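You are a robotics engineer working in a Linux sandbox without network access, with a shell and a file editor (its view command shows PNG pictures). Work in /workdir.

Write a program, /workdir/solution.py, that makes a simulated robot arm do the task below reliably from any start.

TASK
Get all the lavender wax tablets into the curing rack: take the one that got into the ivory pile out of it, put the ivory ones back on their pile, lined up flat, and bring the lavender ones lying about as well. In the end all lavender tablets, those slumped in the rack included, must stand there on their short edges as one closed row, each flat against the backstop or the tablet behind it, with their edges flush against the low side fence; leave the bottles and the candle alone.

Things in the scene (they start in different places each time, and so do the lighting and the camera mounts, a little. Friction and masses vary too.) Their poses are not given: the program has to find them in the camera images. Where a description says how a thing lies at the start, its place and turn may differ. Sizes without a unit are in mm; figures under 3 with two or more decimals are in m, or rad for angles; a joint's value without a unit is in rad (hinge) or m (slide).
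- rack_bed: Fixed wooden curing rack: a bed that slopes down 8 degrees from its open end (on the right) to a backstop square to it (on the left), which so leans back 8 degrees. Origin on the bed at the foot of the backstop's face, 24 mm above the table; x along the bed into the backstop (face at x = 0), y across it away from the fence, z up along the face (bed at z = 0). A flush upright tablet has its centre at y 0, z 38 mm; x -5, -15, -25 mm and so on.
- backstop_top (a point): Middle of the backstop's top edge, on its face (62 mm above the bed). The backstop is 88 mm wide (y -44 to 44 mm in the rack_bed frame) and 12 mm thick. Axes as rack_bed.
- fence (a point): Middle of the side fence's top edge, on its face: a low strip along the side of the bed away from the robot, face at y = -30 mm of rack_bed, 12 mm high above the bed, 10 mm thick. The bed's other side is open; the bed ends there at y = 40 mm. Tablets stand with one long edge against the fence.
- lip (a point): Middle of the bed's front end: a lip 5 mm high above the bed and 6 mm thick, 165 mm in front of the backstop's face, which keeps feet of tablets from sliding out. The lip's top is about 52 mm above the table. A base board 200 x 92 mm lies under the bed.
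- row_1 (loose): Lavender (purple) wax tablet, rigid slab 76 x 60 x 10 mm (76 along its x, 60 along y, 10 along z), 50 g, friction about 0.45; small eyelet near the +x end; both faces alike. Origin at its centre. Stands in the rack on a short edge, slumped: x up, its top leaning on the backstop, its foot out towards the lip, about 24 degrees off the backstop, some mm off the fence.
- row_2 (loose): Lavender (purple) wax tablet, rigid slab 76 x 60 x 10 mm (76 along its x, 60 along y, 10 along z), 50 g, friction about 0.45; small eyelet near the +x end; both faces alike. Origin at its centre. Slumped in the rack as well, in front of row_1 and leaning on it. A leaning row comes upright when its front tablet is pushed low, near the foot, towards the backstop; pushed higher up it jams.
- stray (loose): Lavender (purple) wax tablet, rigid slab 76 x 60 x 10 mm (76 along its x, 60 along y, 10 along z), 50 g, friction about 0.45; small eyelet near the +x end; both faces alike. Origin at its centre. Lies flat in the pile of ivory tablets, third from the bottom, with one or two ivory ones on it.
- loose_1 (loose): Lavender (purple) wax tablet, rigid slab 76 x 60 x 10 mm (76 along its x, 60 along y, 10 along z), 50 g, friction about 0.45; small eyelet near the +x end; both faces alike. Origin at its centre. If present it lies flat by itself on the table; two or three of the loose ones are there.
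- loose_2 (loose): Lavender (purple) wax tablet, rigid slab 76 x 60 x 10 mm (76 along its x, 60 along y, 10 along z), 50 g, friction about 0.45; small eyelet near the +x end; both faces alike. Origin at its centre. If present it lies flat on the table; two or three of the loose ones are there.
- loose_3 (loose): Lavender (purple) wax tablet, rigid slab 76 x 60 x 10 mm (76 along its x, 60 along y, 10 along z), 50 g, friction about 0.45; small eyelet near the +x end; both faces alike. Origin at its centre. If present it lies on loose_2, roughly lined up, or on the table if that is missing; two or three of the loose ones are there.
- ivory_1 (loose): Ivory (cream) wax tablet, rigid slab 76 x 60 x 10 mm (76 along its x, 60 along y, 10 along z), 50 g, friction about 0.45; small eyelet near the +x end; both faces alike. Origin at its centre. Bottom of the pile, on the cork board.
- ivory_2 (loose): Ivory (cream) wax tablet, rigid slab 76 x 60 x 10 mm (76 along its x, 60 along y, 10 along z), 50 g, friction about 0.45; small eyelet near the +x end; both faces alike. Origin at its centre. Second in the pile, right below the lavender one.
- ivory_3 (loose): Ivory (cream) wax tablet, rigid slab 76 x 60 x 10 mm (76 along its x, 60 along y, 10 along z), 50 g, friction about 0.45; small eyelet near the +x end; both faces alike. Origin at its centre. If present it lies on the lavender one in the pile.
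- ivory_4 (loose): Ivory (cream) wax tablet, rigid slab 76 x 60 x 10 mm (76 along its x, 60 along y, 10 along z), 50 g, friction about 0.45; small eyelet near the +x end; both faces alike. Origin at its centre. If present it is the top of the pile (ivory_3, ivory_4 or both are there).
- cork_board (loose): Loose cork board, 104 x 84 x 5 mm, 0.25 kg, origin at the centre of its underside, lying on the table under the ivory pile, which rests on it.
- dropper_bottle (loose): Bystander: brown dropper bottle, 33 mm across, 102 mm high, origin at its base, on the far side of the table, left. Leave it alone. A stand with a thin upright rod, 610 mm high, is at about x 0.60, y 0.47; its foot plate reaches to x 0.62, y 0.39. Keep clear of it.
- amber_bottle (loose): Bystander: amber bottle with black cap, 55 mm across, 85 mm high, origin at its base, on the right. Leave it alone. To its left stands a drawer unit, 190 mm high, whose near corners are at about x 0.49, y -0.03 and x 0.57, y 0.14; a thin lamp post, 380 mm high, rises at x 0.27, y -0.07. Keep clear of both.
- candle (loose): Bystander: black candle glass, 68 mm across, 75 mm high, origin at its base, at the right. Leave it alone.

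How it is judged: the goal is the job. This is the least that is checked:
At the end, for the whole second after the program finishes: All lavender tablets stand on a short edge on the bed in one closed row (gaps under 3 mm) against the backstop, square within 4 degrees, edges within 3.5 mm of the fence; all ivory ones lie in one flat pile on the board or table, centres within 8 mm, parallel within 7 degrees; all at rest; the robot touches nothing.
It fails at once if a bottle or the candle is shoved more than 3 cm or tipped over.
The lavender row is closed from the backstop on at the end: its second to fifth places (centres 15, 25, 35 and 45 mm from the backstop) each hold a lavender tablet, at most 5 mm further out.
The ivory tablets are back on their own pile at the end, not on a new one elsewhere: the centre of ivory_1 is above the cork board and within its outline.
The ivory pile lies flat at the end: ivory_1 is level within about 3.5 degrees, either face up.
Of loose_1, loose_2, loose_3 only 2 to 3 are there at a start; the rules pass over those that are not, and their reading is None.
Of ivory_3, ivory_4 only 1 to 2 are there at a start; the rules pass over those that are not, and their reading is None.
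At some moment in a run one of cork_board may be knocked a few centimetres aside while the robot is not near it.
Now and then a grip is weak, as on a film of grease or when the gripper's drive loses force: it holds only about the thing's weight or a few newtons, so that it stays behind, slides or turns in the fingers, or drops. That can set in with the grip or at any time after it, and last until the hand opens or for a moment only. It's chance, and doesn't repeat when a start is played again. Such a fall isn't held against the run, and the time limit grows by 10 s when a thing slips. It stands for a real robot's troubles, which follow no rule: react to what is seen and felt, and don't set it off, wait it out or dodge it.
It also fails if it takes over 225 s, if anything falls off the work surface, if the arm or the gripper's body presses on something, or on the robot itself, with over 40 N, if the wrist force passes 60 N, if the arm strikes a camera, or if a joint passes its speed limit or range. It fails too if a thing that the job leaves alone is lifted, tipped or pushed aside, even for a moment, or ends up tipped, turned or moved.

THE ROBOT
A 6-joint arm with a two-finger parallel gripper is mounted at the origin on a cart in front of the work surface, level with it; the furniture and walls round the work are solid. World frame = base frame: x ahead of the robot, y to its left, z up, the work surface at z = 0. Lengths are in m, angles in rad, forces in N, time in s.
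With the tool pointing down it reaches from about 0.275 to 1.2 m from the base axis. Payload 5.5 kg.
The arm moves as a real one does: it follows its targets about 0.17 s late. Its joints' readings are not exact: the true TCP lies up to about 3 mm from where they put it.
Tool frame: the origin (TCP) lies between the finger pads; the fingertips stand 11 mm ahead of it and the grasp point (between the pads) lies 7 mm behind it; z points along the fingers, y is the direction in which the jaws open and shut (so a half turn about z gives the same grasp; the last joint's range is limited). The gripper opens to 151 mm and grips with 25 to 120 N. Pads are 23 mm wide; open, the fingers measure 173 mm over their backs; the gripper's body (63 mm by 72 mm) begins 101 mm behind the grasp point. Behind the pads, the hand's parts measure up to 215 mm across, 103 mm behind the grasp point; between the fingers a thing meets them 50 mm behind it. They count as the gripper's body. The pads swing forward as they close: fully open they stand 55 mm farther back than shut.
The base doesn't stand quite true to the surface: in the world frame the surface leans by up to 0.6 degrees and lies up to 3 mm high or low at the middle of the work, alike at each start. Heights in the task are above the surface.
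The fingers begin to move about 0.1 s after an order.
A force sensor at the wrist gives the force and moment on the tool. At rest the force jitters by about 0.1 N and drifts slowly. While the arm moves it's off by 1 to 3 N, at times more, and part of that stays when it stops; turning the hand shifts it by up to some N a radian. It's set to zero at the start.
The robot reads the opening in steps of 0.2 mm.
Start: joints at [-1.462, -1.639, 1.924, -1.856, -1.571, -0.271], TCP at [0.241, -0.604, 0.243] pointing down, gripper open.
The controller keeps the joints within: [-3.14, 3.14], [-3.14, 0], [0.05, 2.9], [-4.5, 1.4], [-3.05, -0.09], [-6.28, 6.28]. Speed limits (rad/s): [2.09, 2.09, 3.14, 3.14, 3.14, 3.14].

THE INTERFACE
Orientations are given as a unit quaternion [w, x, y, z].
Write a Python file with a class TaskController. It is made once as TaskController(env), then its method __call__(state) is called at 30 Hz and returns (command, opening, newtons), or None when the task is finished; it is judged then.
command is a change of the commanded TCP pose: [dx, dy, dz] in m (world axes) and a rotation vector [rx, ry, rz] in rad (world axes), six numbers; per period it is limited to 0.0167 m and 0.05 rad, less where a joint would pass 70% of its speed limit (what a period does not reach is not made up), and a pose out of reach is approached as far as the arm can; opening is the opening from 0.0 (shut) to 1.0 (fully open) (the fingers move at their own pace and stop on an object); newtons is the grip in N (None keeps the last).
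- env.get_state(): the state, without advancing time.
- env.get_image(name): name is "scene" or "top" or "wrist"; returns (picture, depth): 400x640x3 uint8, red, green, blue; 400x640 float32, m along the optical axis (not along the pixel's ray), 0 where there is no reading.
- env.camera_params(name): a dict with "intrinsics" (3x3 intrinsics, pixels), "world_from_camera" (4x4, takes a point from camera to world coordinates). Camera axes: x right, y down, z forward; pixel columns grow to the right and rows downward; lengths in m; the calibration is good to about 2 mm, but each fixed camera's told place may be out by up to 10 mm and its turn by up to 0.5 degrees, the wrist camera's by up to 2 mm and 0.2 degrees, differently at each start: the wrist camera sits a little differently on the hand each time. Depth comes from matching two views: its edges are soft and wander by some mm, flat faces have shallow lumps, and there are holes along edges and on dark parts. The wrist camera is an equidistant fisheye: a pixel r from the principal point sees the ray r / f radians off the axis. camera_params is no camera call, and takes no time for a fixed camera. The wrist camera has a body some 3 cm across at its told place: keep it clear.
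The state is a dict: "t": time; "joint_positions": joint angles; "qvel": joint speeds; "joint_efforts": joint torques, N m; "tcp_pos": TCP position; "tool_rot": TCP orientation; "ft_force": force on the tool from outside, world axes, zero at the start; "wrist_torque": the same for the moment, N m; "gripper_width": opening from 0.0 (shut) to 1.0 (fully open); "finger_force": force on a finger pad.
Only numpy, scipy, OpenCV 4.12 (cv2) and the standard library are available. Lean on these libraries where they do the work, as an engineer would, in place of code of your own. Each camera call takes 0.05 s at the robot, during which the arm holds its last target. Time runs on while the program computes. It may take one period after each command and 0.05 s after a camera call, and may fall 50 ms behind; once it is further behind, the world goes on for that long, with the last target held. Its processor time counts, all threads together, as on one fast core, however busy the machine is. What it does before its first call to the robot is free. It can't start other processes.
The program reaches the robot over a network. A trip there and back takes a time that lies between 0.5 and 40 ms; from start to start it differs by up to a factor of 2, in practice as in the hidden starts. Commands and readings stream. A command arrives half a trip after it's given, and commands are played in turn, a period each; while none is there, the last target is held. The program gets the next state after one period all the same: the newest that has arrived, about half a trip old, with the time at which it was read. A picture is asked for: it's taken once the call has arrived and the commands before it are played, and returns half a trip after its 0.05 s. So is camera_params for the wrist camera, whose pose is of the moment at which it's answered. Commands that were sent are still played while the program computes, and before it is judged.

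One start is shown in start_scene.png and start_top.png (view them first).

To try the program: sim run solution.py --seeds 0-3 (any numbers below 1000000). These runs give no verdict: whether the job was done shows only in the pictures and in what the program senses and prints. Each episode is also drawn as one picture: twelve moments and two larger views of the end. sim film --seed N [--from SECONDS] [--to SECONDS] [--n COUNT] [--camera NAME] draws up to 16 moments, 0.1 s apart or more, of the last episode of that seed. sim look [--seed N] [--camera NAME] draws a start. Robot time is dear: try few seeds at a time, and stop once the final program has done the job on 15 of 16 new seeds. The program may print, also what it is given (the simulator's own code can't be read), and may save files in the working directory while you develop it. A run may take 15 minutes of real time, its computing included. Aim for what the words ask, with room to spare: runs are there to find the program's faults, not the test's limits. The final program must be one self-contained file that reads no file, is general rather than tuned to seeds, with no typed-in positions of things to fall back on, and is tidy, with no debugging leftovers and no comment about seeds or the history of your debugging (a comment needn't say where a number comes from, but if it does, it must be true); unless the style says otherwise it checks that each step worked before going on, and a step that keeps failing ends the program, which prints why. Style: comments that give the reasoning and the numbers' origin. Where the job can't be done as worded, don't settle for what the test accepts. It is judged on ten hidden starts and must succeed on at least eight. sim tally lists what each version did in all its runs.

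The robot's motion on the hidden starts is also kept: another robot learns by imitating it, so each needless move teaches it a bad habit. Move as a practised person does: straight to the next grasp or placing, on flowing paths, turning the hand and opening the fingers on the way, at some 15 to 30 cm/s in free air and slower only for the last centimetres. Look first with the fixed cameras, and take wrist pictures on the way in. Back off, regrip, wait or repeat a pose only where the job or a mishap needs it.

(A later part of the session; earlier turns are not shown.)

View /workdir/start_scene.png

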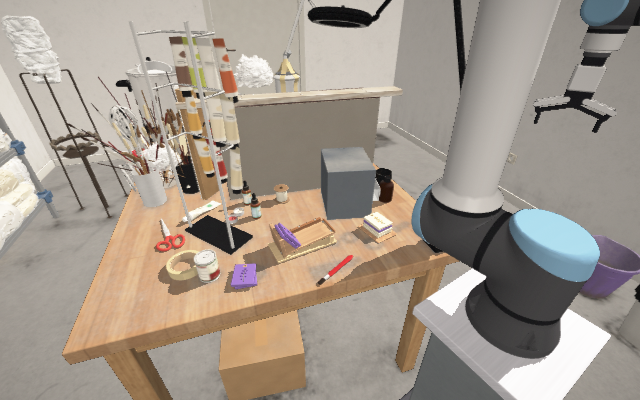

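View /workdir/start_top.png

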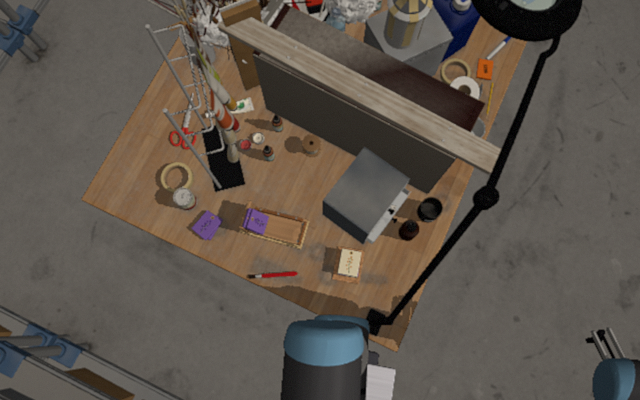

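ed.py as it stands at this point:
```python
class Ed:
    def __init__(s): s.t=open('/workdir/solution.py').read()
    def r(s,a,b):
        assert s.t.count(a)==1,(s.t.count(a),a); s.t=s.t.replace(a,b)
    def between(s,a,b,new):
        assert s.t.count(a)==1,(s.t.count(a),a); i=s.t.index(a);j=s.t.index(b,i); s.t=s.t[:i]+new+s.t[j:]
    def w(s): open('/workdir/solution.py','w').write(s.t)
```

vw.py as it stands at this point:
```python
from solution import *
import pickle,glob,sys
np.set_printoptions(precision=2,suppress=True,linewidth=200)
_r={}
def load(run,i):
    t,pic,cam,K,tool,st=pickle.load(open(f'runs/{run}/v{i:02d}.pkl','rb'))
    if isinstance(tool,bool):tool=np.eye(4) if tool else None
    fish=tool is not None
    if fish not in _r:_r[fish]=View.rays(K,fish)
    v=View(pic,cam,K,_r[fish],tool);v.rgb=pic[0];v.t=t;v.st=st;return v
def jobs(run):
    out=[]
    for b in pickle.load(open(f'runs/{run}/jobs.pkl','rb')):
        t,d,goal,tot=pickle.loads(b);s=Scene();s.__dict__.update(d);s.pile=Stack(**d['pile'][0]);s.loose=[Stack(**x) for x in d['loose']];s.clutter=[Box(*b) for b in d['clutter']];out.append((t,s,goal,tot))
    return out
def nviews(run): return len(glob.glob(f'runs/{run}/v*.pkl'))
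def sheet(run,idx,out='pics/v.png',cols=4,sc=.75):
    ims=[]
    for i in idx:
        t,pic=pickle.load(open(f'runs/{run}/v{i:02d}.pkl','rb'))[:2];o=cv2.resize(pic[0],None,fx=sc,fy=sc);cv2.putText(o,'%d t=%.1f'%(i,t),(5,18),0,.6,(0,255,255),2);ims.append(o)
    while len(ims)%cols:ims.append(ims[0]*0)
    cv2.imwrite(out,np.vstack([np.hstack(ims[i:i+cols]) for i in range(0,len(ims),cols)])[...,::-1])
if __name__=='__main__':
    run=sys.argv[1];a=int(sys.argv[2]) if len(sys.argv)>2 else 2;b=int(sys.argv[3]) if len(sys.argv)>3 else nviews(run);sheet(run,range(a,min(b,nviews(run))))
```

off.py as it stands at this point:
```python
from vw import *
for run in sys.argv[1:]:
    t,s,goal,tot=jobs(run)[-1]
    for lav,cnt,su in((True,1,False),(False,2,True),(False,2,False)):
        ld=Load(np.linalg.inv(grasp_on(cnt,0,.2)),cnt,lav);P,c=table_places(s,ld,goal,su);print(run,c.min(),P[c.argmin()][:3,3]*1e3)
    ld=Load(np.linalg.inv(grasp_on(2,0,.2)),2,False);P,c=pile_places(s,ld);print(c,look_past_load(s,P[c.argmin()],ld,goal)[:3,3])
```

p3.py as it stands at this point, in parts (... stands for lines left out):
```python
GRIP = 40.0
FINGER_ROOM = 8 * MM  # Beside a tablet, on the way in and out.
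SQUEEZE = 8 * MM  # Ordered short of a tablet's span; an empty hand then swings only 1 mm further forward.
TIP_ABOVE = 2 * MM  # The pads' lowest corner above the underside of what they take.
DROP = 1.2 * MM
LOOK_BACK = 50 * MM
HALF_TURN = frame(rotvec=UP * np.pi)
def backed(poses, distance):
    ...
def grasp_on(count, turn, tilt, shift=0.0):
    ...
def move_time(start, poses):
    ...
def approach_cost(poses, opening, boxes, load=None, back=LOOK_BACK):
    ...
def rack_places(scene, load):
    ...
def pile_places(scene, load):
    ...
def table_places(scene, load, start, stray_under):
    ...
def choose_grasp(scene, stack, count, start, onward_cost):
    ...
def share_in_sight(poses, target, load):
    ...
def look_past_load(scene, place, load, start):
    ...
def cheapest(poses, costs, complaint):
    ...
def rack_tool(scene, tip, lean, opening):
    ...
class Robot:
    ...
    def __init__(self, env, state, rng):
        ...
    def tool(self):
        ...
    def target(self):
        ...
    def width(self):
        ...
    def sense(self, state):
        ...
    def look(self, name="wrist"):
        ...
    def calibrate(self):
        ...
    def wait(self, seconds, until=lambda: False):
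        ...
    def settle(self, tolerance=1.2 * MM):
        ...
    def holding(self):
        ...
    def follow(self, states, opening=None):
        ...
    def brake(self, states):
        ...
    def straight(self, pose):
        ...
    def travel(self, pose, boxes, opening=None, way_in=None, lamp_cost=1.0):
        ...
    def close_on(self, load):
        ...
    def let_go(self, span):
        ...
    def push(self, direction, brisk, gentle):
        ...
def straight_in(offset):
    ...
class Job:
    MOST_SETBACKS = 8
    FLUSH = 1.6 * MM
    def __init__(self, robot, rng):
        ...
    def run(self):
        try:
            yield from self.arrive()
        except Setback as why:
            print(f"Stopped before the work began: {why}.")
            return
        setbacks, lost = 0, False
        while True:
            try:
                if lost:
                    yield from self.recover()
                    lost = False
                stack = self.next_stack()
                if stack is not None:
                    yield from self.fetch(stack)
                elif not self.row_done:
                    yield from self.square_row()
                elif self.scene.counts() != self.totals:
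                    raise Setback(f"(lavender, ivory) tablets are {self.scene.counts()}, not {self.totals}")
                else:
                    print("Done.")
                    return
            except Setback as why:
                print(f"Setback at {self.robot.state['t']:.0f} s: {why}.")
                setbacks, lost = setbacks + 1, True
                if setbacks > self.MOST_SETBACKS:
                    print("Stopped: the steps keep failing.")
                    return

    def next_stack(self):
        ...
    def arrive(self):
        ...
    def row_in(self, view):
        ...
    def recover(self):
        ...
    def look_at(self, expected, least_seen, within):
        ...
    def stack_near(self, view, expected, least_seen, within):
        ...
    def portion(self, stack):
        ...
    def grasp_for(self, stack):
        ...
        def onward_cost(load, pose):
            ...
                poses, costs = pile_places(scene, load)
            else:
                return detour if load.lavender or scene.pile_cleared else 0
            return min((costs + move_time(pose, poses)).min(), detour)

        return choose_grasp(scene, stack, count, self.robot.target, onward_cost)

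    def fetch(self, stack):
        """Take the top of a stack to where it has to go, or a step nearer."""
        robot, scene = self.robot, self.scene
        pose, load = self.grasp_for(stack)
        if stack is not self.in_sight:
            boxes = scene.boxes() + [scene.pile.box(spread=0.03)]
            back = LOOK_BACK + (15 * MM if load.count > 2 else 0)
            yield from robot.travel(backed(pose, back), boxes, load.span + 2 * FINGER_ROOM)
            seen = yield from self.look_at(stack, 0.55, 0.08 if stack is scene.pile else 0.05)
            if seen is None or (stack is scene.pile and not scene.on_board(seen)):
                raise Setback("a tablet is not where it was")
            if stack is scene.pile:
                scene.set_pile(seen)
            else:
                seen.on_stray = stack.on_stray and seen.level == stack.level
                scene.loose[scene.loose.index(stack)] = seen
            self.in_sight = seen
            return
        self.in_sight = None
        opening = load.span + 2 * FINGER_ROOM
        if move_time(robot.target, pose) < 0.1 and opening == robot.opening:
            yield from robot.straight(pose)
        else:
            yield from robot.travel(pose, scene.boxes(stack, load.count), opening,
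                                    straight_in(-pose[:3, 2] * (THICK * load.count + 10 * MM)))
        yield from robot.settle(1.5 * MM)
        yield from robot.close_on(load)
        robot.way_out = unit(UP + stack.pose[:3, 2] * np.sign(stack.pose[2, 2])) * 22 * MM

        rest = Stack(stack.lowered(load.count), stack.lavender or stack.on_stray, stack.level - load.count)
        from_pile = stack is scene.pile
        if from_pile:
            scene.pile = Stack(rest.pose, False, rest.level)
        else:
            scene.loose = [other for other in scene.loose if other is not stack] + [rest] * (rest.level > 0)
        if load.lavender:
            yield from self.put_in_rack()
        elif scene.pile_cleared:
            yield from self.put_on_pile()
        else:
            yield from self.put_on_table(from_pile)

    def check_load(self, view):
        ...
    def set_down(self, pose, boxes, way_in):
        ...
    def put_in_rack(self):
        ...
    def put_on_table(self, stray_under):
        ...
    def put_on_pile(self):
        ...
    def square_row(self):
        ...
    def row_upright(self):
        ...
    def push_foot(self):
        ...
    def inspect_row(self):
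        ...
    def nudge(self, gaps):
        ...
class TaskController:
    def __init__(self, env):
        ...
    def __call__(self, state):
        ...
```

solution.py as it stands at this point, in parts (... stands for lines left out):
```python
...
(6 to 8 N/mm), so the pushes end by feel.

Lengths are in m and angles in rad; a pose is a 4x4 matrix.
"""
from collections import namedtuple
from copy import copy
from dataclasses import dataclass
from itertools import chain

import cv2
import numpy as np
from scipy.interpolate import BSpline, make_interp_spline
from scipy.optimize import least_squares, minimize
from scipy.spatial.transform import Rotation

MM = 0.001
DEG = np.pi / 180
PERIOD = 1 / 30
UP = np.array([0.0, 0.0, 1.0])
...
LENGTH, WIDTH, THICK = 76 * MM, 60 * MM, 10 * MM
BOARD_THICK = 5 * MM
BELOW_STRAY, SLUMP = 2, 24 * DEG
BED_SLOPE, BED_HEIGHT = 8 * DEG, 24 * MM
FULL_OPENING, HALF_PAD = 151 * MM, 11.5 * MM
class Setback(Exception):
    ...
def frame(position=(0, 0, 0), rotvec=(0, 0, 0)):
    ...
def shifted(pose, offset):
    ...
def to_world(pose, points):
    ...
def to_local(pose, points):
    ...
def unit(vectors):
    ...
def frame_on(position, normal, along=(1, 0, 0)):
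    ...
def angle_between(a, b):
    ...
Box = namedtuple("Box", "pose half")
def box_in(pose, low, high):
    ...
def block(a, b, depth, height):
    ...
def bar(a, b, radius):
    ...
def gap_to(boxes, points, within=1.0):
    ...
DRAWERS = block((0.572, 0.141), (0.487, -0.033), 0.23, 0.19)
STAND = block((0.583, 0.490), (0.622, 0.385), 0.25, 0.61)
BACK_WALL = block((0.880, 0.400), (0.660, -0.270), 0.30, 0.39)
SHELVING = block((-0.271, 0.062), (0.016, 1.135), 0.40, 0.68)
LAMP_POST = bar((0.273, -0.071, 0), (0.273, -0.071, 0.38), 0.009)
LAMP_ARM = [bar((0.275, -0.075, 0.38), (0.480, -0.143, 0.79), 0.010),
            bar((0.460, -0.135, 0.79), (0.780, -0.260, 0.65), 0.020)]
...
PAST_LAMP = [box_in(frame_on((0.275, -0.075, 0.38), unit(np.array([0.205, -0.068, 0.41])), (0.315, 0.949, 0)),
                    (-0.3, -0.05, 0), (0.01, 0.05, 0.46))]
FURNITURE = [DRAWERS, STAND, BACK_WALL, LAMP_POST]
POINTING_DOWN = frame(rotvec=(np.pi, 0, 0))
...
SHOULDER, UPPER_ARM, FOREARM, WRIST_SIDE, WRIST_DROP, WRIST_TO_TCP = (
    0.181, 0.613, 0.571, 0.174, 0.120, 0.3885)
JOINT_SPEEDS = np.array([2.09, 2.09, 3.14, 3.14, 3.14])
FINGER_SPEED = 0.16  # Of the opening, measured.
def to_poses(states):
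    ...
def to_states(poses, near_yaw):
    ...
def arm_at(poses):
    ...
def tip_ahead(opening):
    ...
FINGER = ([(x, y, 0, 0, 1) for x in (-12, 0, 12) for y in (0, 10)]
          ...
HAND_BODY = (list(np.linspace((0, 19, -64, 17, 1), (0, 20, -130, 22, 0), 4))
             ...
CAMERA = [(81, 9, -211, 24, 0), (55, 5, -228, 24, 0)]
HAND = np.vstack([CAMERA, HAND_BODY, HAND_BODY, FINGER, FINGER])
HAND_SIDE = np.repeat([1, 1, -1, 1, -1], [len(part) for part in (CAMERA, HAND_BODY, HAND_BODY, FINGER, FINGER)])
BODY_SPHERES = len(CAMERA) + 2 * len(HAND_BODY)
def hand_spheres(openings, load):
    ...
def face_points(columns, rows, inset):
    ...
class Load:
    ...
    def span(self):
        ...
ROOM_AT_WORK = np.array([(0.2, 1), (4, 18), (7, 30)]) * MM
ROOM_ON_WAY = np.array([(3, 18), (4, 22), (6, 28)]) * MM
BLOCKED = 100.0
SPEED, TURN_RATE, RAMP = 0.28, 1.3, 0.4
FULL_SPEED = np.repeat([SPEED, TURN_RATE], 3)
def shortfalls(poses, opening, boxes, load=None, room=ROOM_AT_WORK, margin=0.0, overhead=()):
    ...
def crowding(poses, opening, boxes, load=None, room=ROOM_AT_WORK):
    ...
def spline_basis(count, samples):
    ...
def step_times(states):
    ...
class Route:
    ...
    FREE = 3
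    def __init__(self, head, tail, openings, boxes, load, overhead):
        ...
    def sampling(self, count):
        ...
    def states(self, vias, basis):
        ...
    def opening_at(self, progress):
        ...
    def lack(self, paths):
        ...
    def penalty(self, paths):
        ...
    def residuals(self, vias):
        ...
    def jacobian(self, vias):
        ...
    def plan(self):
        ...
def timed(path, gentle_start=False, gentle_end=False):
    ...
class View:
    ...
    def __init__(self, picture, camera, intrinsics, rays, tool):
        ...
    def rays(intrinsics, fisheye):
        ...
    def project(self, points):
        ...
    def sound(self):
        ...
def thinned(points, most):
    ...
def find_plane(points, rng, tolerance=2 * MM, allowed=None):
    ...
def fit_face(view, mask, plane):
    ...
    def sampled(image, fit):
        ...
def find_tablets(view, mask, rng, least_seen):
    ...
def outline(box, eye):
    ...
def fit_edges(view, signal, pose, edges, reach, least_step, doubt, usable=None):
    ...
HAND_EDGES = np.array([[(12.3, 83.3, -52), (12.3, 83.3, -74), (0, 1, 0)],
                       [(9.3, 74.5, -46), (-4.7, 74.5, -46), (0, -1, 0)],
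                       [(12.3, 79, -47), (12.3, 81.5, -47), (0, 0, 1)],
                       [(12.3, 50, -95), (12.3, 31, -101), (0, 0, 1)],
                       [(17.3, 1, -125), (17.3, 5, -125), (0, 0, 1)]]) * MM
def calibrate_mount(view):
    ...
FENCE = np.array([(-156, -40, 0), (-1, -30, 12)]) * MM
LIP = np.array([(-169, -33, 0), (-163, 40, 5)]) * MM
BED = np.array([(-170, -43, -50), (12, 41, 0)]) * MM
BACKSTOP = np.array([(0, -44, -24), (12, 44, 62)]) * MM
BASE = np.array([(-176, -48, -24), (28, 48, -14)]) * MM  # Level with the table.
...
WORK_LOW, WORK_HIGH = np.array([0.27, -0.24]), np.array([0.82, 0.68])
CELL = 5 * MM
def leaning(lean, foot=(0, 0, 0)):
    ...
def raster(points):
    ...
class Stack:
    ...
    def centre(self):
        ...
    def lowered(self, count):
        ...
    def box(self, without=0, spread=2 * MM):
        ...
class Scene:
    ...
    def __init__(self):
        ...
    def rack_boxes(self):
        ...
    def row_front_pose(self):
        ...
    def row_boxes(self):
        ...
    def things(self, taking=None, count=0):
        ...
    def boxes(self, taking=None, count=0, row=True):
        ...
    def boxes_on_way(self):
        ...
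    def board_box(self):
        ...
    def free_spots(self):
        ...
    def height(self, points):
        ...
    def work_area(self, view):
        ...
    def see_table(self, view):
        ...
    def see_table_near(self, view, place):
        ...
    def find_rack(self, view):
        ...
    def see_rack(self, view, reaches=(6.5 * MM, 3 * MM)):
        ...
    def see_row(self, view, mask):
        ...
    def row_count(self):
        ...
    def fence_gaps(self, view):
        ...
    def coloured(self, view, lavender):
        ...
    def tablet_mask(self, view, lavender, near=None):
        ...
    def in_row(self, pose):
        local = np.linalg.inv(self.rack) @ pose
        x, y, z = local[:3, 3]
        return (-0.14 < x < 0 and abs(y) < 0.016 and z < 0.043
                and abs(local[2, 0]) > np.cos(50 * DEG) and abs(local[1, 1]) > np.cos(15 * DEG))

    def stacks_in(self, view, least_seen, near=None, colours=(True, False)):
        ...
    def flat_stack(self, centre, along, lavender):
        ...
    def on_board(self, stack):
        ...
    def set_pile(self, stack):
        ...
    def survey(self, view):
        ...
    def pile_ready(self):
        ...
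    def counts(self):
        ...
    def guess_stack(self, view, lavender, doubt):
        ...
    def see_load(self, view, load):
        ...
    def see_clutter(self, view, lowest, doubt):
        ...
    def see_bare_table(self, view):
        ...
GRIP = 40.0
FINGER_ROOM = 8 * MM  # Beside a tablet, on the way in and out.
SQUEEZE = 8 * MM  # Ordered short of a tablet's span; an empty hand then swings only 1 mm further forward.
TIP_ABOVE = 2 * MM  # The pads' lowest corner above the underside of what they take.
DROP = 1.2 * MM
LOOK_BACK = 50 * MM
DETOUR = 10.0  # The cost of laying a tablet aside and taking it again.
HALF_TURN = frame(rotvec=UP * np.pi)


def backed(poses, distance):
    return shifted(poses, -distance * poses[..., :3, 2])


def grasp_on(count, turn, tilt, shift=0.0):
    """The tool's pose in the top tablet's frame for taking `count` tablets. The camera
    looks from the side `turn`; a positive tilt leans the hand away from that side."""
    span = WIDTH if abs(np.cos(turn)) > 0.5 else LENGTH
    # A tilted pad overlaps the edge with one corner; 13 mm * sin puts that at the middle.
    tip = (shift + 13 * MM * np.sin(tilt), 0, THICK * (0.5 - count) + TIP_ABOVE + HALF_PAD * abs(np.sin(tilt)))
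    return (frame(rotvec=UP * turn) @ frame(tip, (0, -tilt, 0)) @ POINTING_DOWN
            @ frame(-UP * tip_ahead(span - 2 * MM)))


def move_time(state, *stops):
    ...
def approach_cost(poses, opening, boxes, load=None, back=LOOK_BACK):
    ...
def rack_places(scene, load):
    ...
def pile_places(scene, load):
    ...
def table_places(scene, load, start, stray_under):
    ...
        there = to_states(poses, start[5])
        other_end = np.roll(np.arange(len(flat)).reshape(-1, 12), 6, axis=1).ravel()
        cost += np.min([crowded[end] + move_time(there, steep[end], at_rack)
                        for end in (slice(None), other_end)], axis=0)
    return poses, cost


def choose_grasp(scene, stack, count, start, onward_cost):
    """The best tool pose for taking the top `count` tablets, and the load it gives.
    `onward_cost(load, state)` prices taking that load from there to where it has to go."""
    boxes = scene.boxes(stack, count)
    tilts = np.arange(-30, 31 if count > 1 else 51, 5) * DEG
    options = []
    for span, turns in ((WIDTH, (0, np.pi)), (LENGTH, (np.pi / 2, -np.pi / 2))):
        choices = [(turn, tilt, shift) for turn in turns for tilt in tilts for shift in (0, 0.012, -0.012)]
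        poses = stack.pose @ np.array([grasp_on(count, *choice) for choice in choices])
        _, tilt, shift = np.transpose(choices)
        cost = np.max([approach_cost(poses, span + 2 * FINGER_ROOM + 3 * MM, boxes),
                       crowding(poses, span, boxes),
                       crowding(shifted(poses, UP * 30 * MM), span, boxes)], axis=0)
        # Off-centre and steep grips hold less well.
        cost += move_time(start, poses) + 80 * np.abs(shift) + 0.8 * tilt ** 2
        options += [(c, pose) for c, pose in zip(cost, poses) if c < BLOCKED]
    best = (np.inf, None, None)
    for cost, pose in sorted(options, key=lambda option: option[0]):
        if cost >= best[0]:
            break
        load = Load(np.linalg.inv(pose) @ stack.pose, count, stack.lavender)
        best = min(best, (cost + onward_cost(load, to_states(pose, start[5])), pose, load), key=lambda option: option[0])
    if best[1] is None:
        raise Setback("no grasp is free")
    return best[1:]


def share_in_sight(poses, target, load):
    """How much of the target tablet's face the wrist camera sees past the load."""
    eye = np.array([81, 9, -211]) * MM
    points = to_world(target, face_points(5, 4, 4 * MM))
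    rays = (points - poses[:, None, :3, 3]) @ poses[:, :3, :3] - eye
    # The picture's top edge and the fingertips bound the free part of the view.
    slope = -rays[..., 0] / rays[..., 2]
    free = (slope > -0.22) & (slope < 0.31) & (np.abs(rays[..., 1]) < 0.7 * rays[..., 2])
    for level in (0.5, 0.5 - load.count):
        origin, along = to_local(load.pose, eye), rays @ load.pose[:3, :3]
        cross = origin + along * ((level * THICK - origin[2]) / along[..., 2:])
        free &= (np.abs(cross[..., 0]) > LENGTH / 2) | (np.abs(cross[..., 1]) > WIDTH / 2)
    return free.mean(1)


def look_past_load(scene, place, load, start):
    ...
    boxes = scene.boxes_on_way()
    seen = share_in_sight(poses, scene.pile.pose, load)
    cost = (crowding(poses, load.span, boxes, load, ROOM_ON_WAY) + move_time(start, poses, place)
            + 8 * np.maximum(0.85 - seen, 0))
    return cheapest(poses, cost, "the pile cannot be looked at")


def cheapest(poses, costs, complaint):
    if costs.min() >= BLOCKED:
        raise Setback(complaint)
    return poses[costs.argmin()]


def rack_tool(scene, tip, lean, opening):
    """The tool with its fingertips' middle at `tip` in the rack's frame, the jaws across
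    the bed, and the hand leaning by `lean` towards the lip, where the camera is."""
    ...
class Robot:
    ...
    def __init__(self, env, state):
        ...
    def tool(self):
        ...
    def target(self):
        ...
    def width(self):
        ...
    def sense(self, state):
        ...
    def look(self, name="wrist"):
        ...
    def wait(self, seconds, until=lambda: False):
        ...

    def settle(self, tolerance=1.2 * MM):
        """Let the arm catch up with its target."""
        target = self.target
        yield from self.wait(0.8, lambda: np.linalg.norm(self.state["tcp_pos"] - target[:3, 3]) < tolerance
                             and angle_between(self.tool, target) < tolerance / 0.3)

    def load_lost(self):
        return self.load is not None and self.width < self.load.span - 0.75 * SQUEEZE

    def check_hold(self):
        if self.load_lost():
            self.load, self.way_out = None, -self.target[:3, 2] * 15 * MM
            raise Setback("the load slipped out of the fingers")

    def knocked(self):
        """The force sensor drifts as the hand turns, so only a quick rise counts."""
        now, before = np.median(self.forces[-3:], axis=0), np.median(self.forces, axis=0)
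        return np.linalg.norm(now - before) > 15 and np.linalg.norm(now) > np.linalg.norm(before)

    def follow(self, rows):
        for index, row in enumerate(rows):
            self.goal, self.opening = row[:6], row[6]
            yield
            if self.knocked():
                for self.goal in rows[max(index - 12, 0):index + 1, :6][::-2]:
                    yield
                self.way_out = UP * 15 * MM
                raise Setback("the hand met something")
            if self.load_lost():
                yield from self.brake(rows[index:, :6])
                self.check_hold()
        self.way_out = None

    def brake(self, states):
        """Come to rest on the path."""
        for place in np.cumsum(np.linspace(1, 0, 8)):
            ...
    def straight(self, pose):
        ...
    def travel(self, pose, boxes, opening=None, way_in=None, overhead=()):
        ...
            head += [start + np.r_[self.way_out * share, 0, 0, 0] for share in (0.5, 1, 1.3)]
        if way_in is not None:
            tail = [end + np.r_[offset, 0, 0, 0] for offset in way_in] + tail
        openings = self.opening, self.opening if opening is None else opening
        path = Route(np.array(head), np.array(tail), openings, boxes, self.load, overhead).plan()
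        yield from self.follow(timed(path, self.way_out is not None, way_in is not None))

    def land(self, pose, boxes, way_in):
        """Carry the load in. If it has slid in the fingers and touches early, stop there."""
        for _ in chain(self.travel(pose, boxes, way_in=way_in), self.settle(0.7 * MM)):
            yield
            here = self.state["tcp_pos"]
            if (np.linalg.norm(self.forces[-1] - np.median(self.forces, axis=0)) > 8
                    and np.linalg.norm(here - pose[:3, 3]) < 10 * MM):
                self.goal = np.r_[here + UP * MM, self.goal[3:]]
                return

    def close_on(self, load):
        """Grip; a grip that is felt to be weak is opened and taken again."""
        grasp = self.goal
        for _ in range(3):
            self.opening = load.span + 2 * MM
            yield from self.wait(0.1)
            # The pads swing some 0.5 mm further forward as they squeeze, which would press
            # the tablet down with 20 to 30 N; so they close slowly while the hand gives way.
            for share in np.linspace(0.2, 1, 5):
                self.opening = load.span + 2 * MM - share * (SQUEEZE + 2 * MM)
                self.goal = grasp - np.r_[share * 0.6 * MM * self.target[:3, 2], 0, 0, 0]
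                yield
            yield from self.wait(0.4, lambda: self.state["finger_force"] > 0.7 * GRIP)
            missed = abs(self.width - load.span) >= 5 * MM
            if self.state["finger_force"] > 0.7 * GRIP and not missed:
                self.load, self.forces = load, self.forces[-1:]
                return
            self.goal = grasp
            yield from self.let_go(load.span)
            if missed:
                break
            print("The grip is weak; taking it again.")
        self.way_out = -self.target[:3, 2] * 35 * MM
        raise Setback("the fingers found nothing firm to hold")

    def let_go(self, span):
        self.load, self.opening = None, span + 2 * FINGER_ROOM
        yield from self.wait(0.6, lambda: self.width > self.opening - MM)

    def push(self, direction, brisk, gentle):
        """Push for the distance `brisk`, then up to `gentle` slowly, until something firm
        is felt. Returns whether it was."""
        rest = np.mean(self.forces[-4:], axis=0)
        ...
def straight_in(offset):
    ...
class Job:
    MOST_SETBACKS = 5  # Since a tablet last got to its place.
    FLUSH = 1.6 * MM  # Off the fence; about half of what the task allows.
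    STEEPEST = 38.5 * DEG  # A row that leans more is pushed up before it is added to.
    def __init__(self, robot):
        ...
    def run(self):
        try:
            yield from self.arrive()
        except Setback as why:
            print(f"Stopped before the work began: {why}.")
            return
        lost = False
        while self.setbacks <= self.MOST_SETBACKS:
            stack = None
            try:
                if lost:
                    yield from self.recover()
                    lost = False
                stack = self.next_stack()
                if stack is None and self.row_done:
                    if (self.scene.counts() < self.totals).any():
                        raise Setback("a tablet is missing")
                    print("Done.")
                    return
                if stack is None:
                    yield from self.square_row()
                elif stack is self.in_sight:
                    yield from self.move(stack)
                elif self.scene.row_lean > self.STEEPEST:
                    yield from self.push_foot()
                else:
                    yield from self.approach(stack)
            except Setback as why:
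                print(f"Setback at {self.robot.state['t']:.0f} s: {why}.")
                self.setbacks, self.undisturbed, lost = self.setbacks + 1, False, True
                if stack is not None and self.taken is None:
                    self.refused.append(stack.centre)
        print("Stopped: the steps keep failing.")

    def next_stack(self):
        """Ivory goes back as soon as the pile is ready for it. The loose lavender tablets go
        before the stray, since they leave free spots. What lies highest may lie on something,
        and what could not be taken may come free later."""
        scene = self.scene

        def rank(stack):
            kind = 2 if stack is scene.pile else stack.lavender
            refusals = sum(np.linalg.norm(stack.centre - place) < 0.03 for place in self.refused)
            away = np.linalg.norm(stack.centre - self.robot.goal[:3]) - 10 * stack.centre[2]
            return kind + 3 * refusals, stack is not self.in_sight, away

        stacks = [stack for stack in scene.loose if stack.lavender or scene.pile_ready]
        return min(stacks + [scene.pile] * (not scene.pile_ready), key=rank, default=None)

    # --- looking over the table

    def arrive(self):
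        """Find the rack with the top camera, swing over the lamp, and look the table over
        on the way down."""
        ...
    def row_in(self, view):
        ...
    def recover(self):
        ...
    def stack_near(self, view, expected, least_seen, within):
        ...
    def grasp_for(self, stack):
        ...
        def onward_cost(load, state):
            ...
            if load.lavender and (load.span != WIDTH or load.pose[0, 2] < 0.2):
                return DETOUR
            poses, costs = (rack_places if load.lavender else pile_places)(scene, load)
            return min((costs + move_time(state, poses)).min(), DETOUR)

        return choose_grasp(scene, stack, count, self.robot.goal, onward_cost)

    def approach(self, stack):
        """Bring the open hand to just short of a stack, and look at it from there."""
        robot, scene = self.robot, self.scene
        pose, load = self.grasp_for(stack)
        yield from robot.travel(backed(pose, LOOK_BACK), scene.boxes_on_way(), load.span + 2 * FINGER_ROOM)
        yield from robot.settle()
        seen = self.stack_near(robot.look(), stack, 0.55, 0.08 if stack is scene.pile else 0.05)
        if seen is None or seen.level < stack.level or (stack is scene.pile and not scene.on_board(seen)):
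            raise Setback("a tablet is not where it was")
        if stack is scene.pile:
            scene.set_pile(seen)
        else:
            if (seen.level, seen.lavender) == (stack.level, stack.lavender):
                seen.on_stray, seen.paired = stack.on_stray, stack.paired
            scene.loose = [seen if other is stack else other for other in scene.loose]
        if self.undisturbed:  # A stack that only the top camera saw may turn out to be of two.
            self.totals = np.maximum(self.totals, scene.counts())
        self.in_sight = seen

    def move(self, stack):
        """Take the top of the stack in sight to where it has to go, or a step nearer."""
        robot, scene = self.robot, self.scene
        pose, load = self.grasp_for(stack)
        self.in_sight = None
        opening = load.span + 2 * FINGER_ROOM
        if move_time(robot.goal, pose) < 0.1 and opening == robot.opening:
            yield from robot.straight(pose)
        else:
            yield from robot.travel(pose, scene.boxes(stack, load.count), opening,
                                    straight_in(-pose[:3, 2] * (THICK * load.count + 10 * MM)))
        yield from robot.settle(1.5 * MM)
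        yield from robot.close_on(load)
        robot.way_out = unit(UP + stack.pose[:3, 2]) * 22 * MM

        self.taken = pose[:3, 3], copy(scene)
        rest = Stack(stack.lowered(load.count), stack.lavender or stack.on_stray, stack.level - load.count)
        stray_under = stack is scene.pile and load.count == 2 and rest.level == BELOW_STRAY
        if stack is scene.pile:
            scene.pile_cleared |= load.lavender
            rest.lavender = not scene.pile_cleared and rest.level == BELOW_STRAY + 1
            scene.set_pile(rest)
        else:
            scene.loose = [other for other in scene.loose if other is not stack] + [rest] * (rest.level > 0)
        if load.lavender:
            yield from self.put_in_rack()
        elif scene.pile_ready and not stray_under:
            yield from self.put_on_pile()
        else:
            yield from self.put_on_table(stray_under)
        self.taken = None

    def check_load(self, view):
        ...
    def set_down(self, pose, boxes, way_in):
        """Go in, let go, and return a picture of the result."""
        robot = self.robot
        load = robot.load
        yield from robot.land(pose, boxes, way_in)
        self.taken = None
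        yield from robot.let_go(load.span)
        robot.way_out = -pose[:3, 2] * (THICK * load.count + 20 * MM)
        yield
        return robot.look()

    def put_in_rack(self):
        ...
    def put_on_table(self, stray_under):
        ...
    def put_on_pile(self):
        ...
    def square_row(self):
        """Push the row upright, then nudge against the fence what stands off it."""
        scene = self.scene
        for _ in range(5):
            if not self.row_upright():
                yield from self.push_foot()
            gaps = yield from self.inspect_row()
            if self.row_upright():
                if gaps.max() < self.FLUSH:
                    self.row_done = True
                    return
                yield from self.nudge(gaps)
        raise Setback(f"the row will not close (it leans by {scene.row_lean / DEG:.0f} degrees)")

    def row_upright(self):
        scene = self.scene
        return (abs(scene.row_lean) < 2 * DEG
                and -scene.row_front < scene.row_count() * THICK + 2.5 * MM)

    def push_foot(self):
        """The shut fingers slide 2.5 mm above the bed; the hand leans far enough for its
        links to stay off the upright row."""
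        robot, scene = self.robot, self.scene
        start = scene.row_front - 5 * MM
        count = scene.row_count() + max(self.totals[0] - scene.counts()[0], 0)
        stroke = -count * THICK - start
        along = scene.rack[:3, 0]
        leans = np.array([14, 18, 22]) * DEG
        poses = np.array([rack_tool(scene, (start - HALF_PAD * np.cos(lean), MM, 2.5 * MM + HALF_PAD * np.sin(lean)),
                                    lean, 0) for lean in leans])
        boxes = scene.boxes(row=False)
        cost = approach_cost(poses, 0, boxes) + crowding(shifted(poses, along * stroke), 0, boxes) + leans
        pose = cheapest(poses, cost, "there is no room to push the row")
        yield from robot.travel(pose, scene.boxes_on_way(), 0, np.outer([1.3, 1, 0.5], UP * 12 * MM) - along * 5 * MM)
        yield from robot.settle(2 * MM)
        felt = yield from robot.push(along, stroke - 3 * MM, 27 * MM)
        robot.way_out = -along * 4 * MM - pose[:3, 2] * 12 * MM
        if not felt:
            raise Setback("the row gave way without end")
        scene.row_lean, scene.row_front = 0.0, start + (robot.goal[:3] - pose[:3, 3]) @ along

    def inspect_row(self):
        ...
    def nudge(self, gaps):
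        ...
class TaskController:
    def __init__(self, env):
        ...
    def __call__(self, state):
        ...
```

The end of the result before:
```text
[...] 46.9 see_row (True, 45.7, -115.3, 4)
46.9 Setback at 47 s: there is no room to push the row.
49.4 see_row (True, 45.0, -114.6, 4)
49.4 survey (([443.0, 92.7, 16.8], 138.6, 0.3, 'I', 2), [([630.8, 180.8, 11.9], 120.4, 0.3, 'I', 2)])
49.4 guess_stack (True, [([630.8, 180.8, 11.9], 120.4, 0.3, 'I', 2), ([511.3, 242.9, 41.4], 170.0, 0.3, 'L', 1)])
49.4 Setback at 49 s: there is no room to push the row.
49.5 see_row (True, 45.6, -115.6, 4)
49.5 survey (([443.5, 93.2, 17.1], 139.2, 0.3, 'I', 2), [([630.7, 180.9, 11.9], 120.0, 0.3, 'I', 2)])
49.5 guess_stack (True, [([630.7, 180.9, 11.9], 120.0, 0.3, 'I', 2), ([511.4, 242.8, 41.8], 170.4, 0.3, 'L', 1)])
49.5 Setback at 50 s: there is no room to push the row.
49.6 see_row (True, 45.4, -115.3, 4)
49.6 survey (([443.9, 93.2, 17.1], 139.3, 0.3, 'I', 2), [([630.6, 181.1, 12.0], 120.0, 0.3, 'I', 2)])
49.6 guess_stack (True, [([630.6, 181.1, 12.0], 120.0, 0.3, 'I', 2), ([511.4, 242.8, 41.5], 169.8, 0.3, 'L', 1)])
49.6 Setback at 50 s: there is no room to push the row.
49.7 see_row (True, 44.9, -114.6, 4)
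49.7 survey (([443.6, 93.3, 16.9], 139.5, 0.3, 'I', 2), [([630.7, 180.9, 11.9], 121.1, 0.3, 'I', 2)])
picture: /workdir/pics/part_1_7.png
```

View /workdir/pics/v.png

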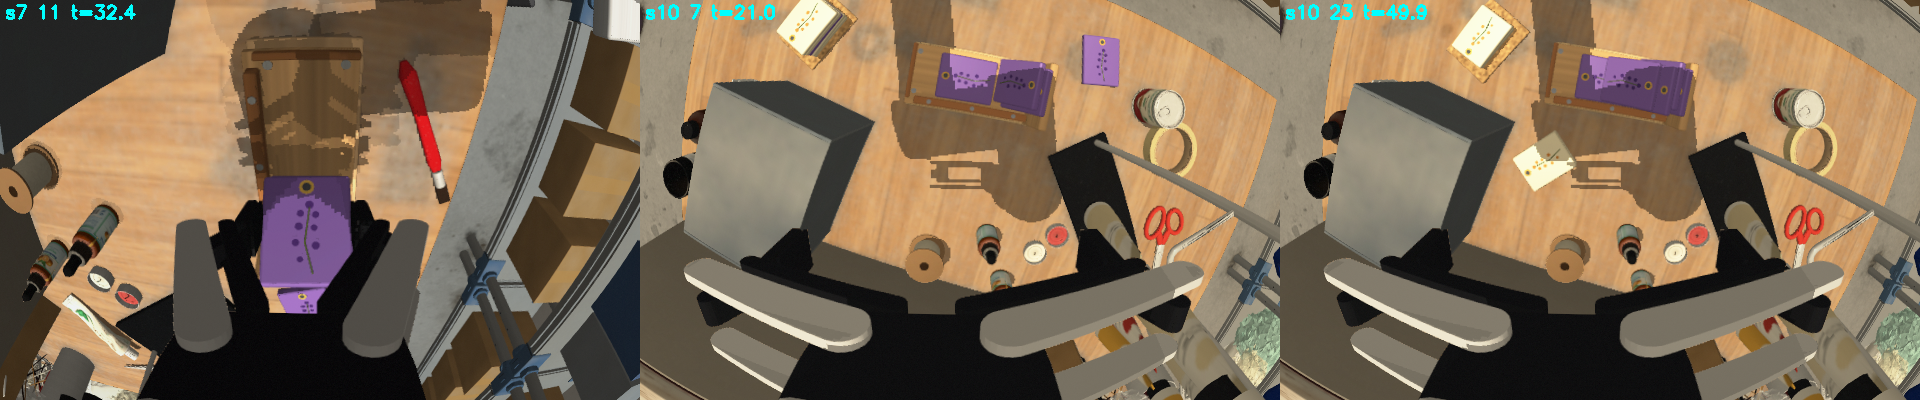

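```bash
cd /workdir && cp -rL runs/s10 runs/k10 && cat > x11.py <<'E'
from ed import Ed
e=Ed()
e.r('''        return (-0.14 < x < 0 and abs(y) < 0.016 and z < 0.043
                and abs(local[2, 0]) > np.cos(50 * DEG) and abs(local[1, 1]) > np.cos(15 * DEG))
''','''        level = abs(local[2, 1]) < np.sin(6 * DEG)  # Not with a corner up on the fence.
        return (-0.14 < x < 0 and -0.005 < y < 0.016 and z < 0.043 and level
                and abs(local[2, 0]) > np.cos(50 * DEG) and abs(local[1, 1]) > np.cos(15 * DEG))

    def on_bed(self, stack):
        x, y, _ = to_local(self.rack, stack.centre)
        return LIP[0, 0] < x < 0 and abs(y) < 0.045
''')
e.r("def grasp_on(count, turn, tilt, shift=0.0):","def grasp_on(count, turn, tilt, shift=0.0, above=TIP_ABOVE):")
e.r("THICK * (0.5 - count) + TIP_ABOVE + HALF_PAD","THICK * (0.5 - count) + above + HALF_PAD")
e.between("def choose_grasp(","def share_in_sight(",'''Grasp = namedtuple("Grasp", "pose load opening")


def free_grasps(scene, stack, count, start, room, shifts, heights):
    """(cost, pose, opening) of the grasps that fit, with `room` beside the tablets."""
    boxes = scene.boxes(stack, count)
    tilts = np.arange(-30, 31 if count > 1 else 51, 5) * DEG
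    options = []
    for span, turns in ((WIDTH, (0, np.pi)), (LENGTH, (np.pi / 2, -np.pi / 2))):
        choices = list(product(turns, tilts, shifts, heights))
        poses = stack.pose @ np.array([grasp_on(count, *choice) for choice in choices])
        _, tilt, shift, above = np.transpose(choices)
        cost = np.max([approach_cost(poses, span + 2.4 * room, boxes),
                       crowding(poses, span, boxes),
                       crowding(shifted(poses, UP * 30 * MM), span, boxes)], axis=0)
        # Off-centre, steep and shallow grips hold less well.
        cost += move_time(start, poses) + 80 * np.abs(shift) + 0.8 * tilt ** 2 + 500 * (above - TIP_ABOVE)
        options += [(c, pose, span + 2 * room) for c, pose in zip(cost, poses) if c < BLOCKED]
    return options


def choose_grasp(scene, stack, count, start, onward_cost):
    """The best grasp on the top `count` tablets; a tight one only if no roomy one fits.
    `onward_cost(load, state)` prices taking the load from there to where it has to go."""
    options = (free_grasps(scene, stack, count, start, FINGER_ROOM, np.array([0, 12, -12]) * MM, [TIP_ABOVE])
               or free_grasps(scene, stack, count, start, 3.5 * MM, np.array([0, 10, -10, 22, -22]) * MM,
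                              [TIP_ABOVE, 6 * MM]))
    best, least = None, np.inf
    for cost, pose, opening in sorted(options, key=lambda option: option[0]):
        if cost >= least:
            break
        load = Load(np.linalg.inv(pose) @ stack.pose, count, stack.lavender)
        cost += onward_cost(load, to_states(pose, start[5]))
        if cost < least:
            best, least = Grasp(pose, load, opening), cost
    if best is None:
        raise Setback("no grasp is free")
    return best


''')
e.r("from itertools import chain\n","from itertools import chain, product\n")
e.between("    def load_lost(self):","    def knocked(",'''    def load_lost(self):
        return self.load is not None and self.state["finger_force"] < 2 and self.width < self.load.span - 1.5 * MM

    def check_hold(self):
        """Empty fingers open at once, so as not to come down on what fell."""
        if self.load_lost():
            self.load, self.opening = None, self.load.span + 2 * FINGER_ROOM
            self.way_out = -self.target[:3, 2] * 15 * MM
            raise Setback("the load slipped out of the fingers")

''')
e.r('''            if self.load_lost():
                yield from self.brake(rows[index:, :6])
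                self.check_hold()
''','''            try:
                self.check_hold()
            except Setback:
                yield from self.brake(rows[index:, :6])
                raise
''')
e.between("    def land(self","    def close_on(",'''    def land(self, pose, boxes, way_in):
        """Carry the load in. If it has slid in the fingers and touches early, or falls out
        of them, stop at once: the target runs ahead of the hand, so it is drawn back."""
        for _ in chain(self.travel(pose, boxes, way_in=way_in), self.settle(0.7 * MM)):
            yield
            here = self.state["tcp_pos"]
            touching = (np.linalg.norm(self.forces[-1] - np.median(self.forces, axis=0)) > 8
                        and np.linalg.norm(here - pose[:3, 3]) < 10 * MM)
            if touching or self.load_lost():
                self.goal = np.r_[here + UP * MM, self.goal[3:]]
                self.check_hold()
                return

''')
e.r('''    def close_on(self, load):
        """Grip; a grip that is felt to be weak is opened and taken again."""
        grasp = self.goal
''','''    def close_on(self, load):
        """Grip; a grip that is felt to be weak is opened and taken again."""
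        grasp, opening = self.goal, self.opening
''')
e.r('''            yield from self.let_go(load.span)
            if missed:''','''            yield from self.let_go(opening)
            if missed:''')
e.r('''    def let_go(self, span):
        self.load, self.opening = None, span + 2 * FINGER_ROOM
''','''    def let_go(self, opening):
        self.load, self.opening = None, opening
''')
e.r("yield from robot.let_go(load.span)","yield from robot.let_go(load.span + 2 * FINGER_ROOM)")
e.r('''                elif stack is self.in_sight:
                    yield from self.move(stack)
                elif self.scene.row_lean > self.STEEPEST:
                    yield from self.push_foot()
                else:
                    yield from self.approach(stack)
''','''                else:
                    yield from self.fetch(stack)
''')
e.r('''        stacks = [stack for stack in scene.loose if stack.lavender or scene.pile_ready]
        return min(stacks + [scene.pile] * (not scene.pile_ready), key=rank, default=None)
''','''        fallen = [stack for stack in scene.loose if scene.on_bed(stack)]
        stacks = [stack for stack in scene.loose if stack.lavender or scene.pile_ready]
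        return min(fallen or stacks + [scene.pile] * (not scene.pile_ready), key=rank, default=None)
''')
e.r('''        and what could not be taken may come free later."""''','''        and what could not be taken may come free later. Nothing goes into the rack while a
        fallen tablet lies in it."""''')
e.between("    def approach(self, stack):","        seen = self.stack_near(robot.look()",'''    def fetch(self, stack):
        """The next step towards getting the top of a stack to its place."""
        scene = self.scene
        in_sight, self.in_sight = stack is self.in_sight, None
        if scene.row_lean > self.STEEPEST and not (in_sight or scene.on_bed(stack)):
            yield from self.push_foot()
            return
        try:
            grasp = self.grasp_for(stack)
        except Setback:
            if not scene.on_bed(stack) or scene.row_lean < 5 * DEG:
                raise
            # Pushing the row upright frees the end of a tablet that lies flat in front of it.
            yield from self.push_foot()
        else:
            yield from self.move(stack, grasp) if in_sight else self.approach(stack, grasp)

    def approach(self, stack, grasp):
        """Bring the open hand to just short of a stack, and look at it from there."""
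        robot, scene = self.robot, self.scene
        yield from robot.travel(backed(grasp.pose, LOOK_BACK), scene.boxes_on_way(), grasp.opening)
        yield from robot.settle()
''')
e.r('''    def move(self, stack):''','''    def move(self, stack, grasp):''')
e.r('''        pose, load = self.grasp_for(stack)
        self.in_sight = None
        opening = load.span + 2 * FINGER_ROOM
''','''        pose, load, opening = grasp
''')
e.between("    def push_foot(self):","        yield from robot.settle(2 * MM)",'''    def push_foot(self):
        """The shut fingers slide 2.5 mm above the bed, or above a tablet that lies on it;
        the hand leans far enough for its links to stay off the upright row."""
        robot, scene = self.robot, self.scene
        along = scene.rack[:3, 0]
        count = scene.row_count() + max(self.totals[0] - scene.counts()[0], 0)
        leans, heights = np.transpose(list(product(np.array([14, 18, 22]) * DEG, np.array([2.5, 13.5, 18]) * MM)))
        starts = scene.row_front + heights * np.tan(scene.row_lean) - 6 * MM
        strokes = -count * THICK - starts
        poses = np.array([rack_tool(scene, (start - HALF_PAD * np.cos(lean), MM, height + HALF_PAD * np.sin(lean)),
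                                    lean, 0) for start, lean, height in zip(starts, leans, heights)])
        boxes = scene.boxes(row=False)
        costs = approach_cost(poses, 0, boxes) + crowding(shifted(poses, np.outer(strokes, along)), 0, boxes)
        costs += leans + 400 * heights
        pose, start, stroke = cheapest(list(zip(poses, starts, strokes)), costs, "there is no room to push the row")
        yield from robot.travel(pose, scene.boxes_on_way(), 0, straight_in(UP * 12 * MM) - along * 5 * MM)
''')
e.r('''def cheapest(poses, costs, complaint):
    if costs.min() >= BLOCKED:
        raise Setback(complaint)
    return poses[costs.argmin()]''','''def cheapest(options, costs, complaint):
    if costs.min() >= BLOCKED:
        raise Setback(complaint)
    return options[costs.argmin()]''')
e.r('''            if self.row_upright():
                if gaps.max()''','''            if self.row_upright():
                if gaps.min() < -2 * self.FLUSH:
                    raise Setback("a tablet rides on the fence")
                if gaps.max()''')
e.w()
E
python3 x11.py && cat > off2.py <<'E'
from vw import *
import time
t,s,goal,tot=[j for j in jobs('k10') if 20<j[0]<22][0]
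st=[x for x in s.loose if s.on_bed(x)][0];print(to_local(s.rack,st.centre)*1e3)
for lean,front in ((s.row_lean,s.row_front),(0,-.02)):
    s.row_lean,s.row_front=lean,front
    try:
        t=time.process_time();g=choose_grasp(s,st,1,goal,lambda *a:0);print(g.opening,g.load.pose[:3,3]*1e3,np.degrees(np.arcsin(g.load.pose[:2,2])),to_states(g.pose,0)[3:]/DEG,time.process_time()-t)
    except Setback as w:print(w)
E
python3 off2.py && python3 off.py s9
```

```text
[-92.31   3.38   5.12]
no grasp is free
0.083 [-12.05   0.    11.8 ] [-30.   0.] [-12.35 -29.23 172.61] 0.40529696300000007
s9 2.3919895948007315 [600.76 238.73   7.23]
s9 4.184960329993222 [600.76 238.73   7.23]
s9 2.250799795099793 [464.24 478.73   6.28]
[  1.5  127.38] [0.43 0.   0.08]
```

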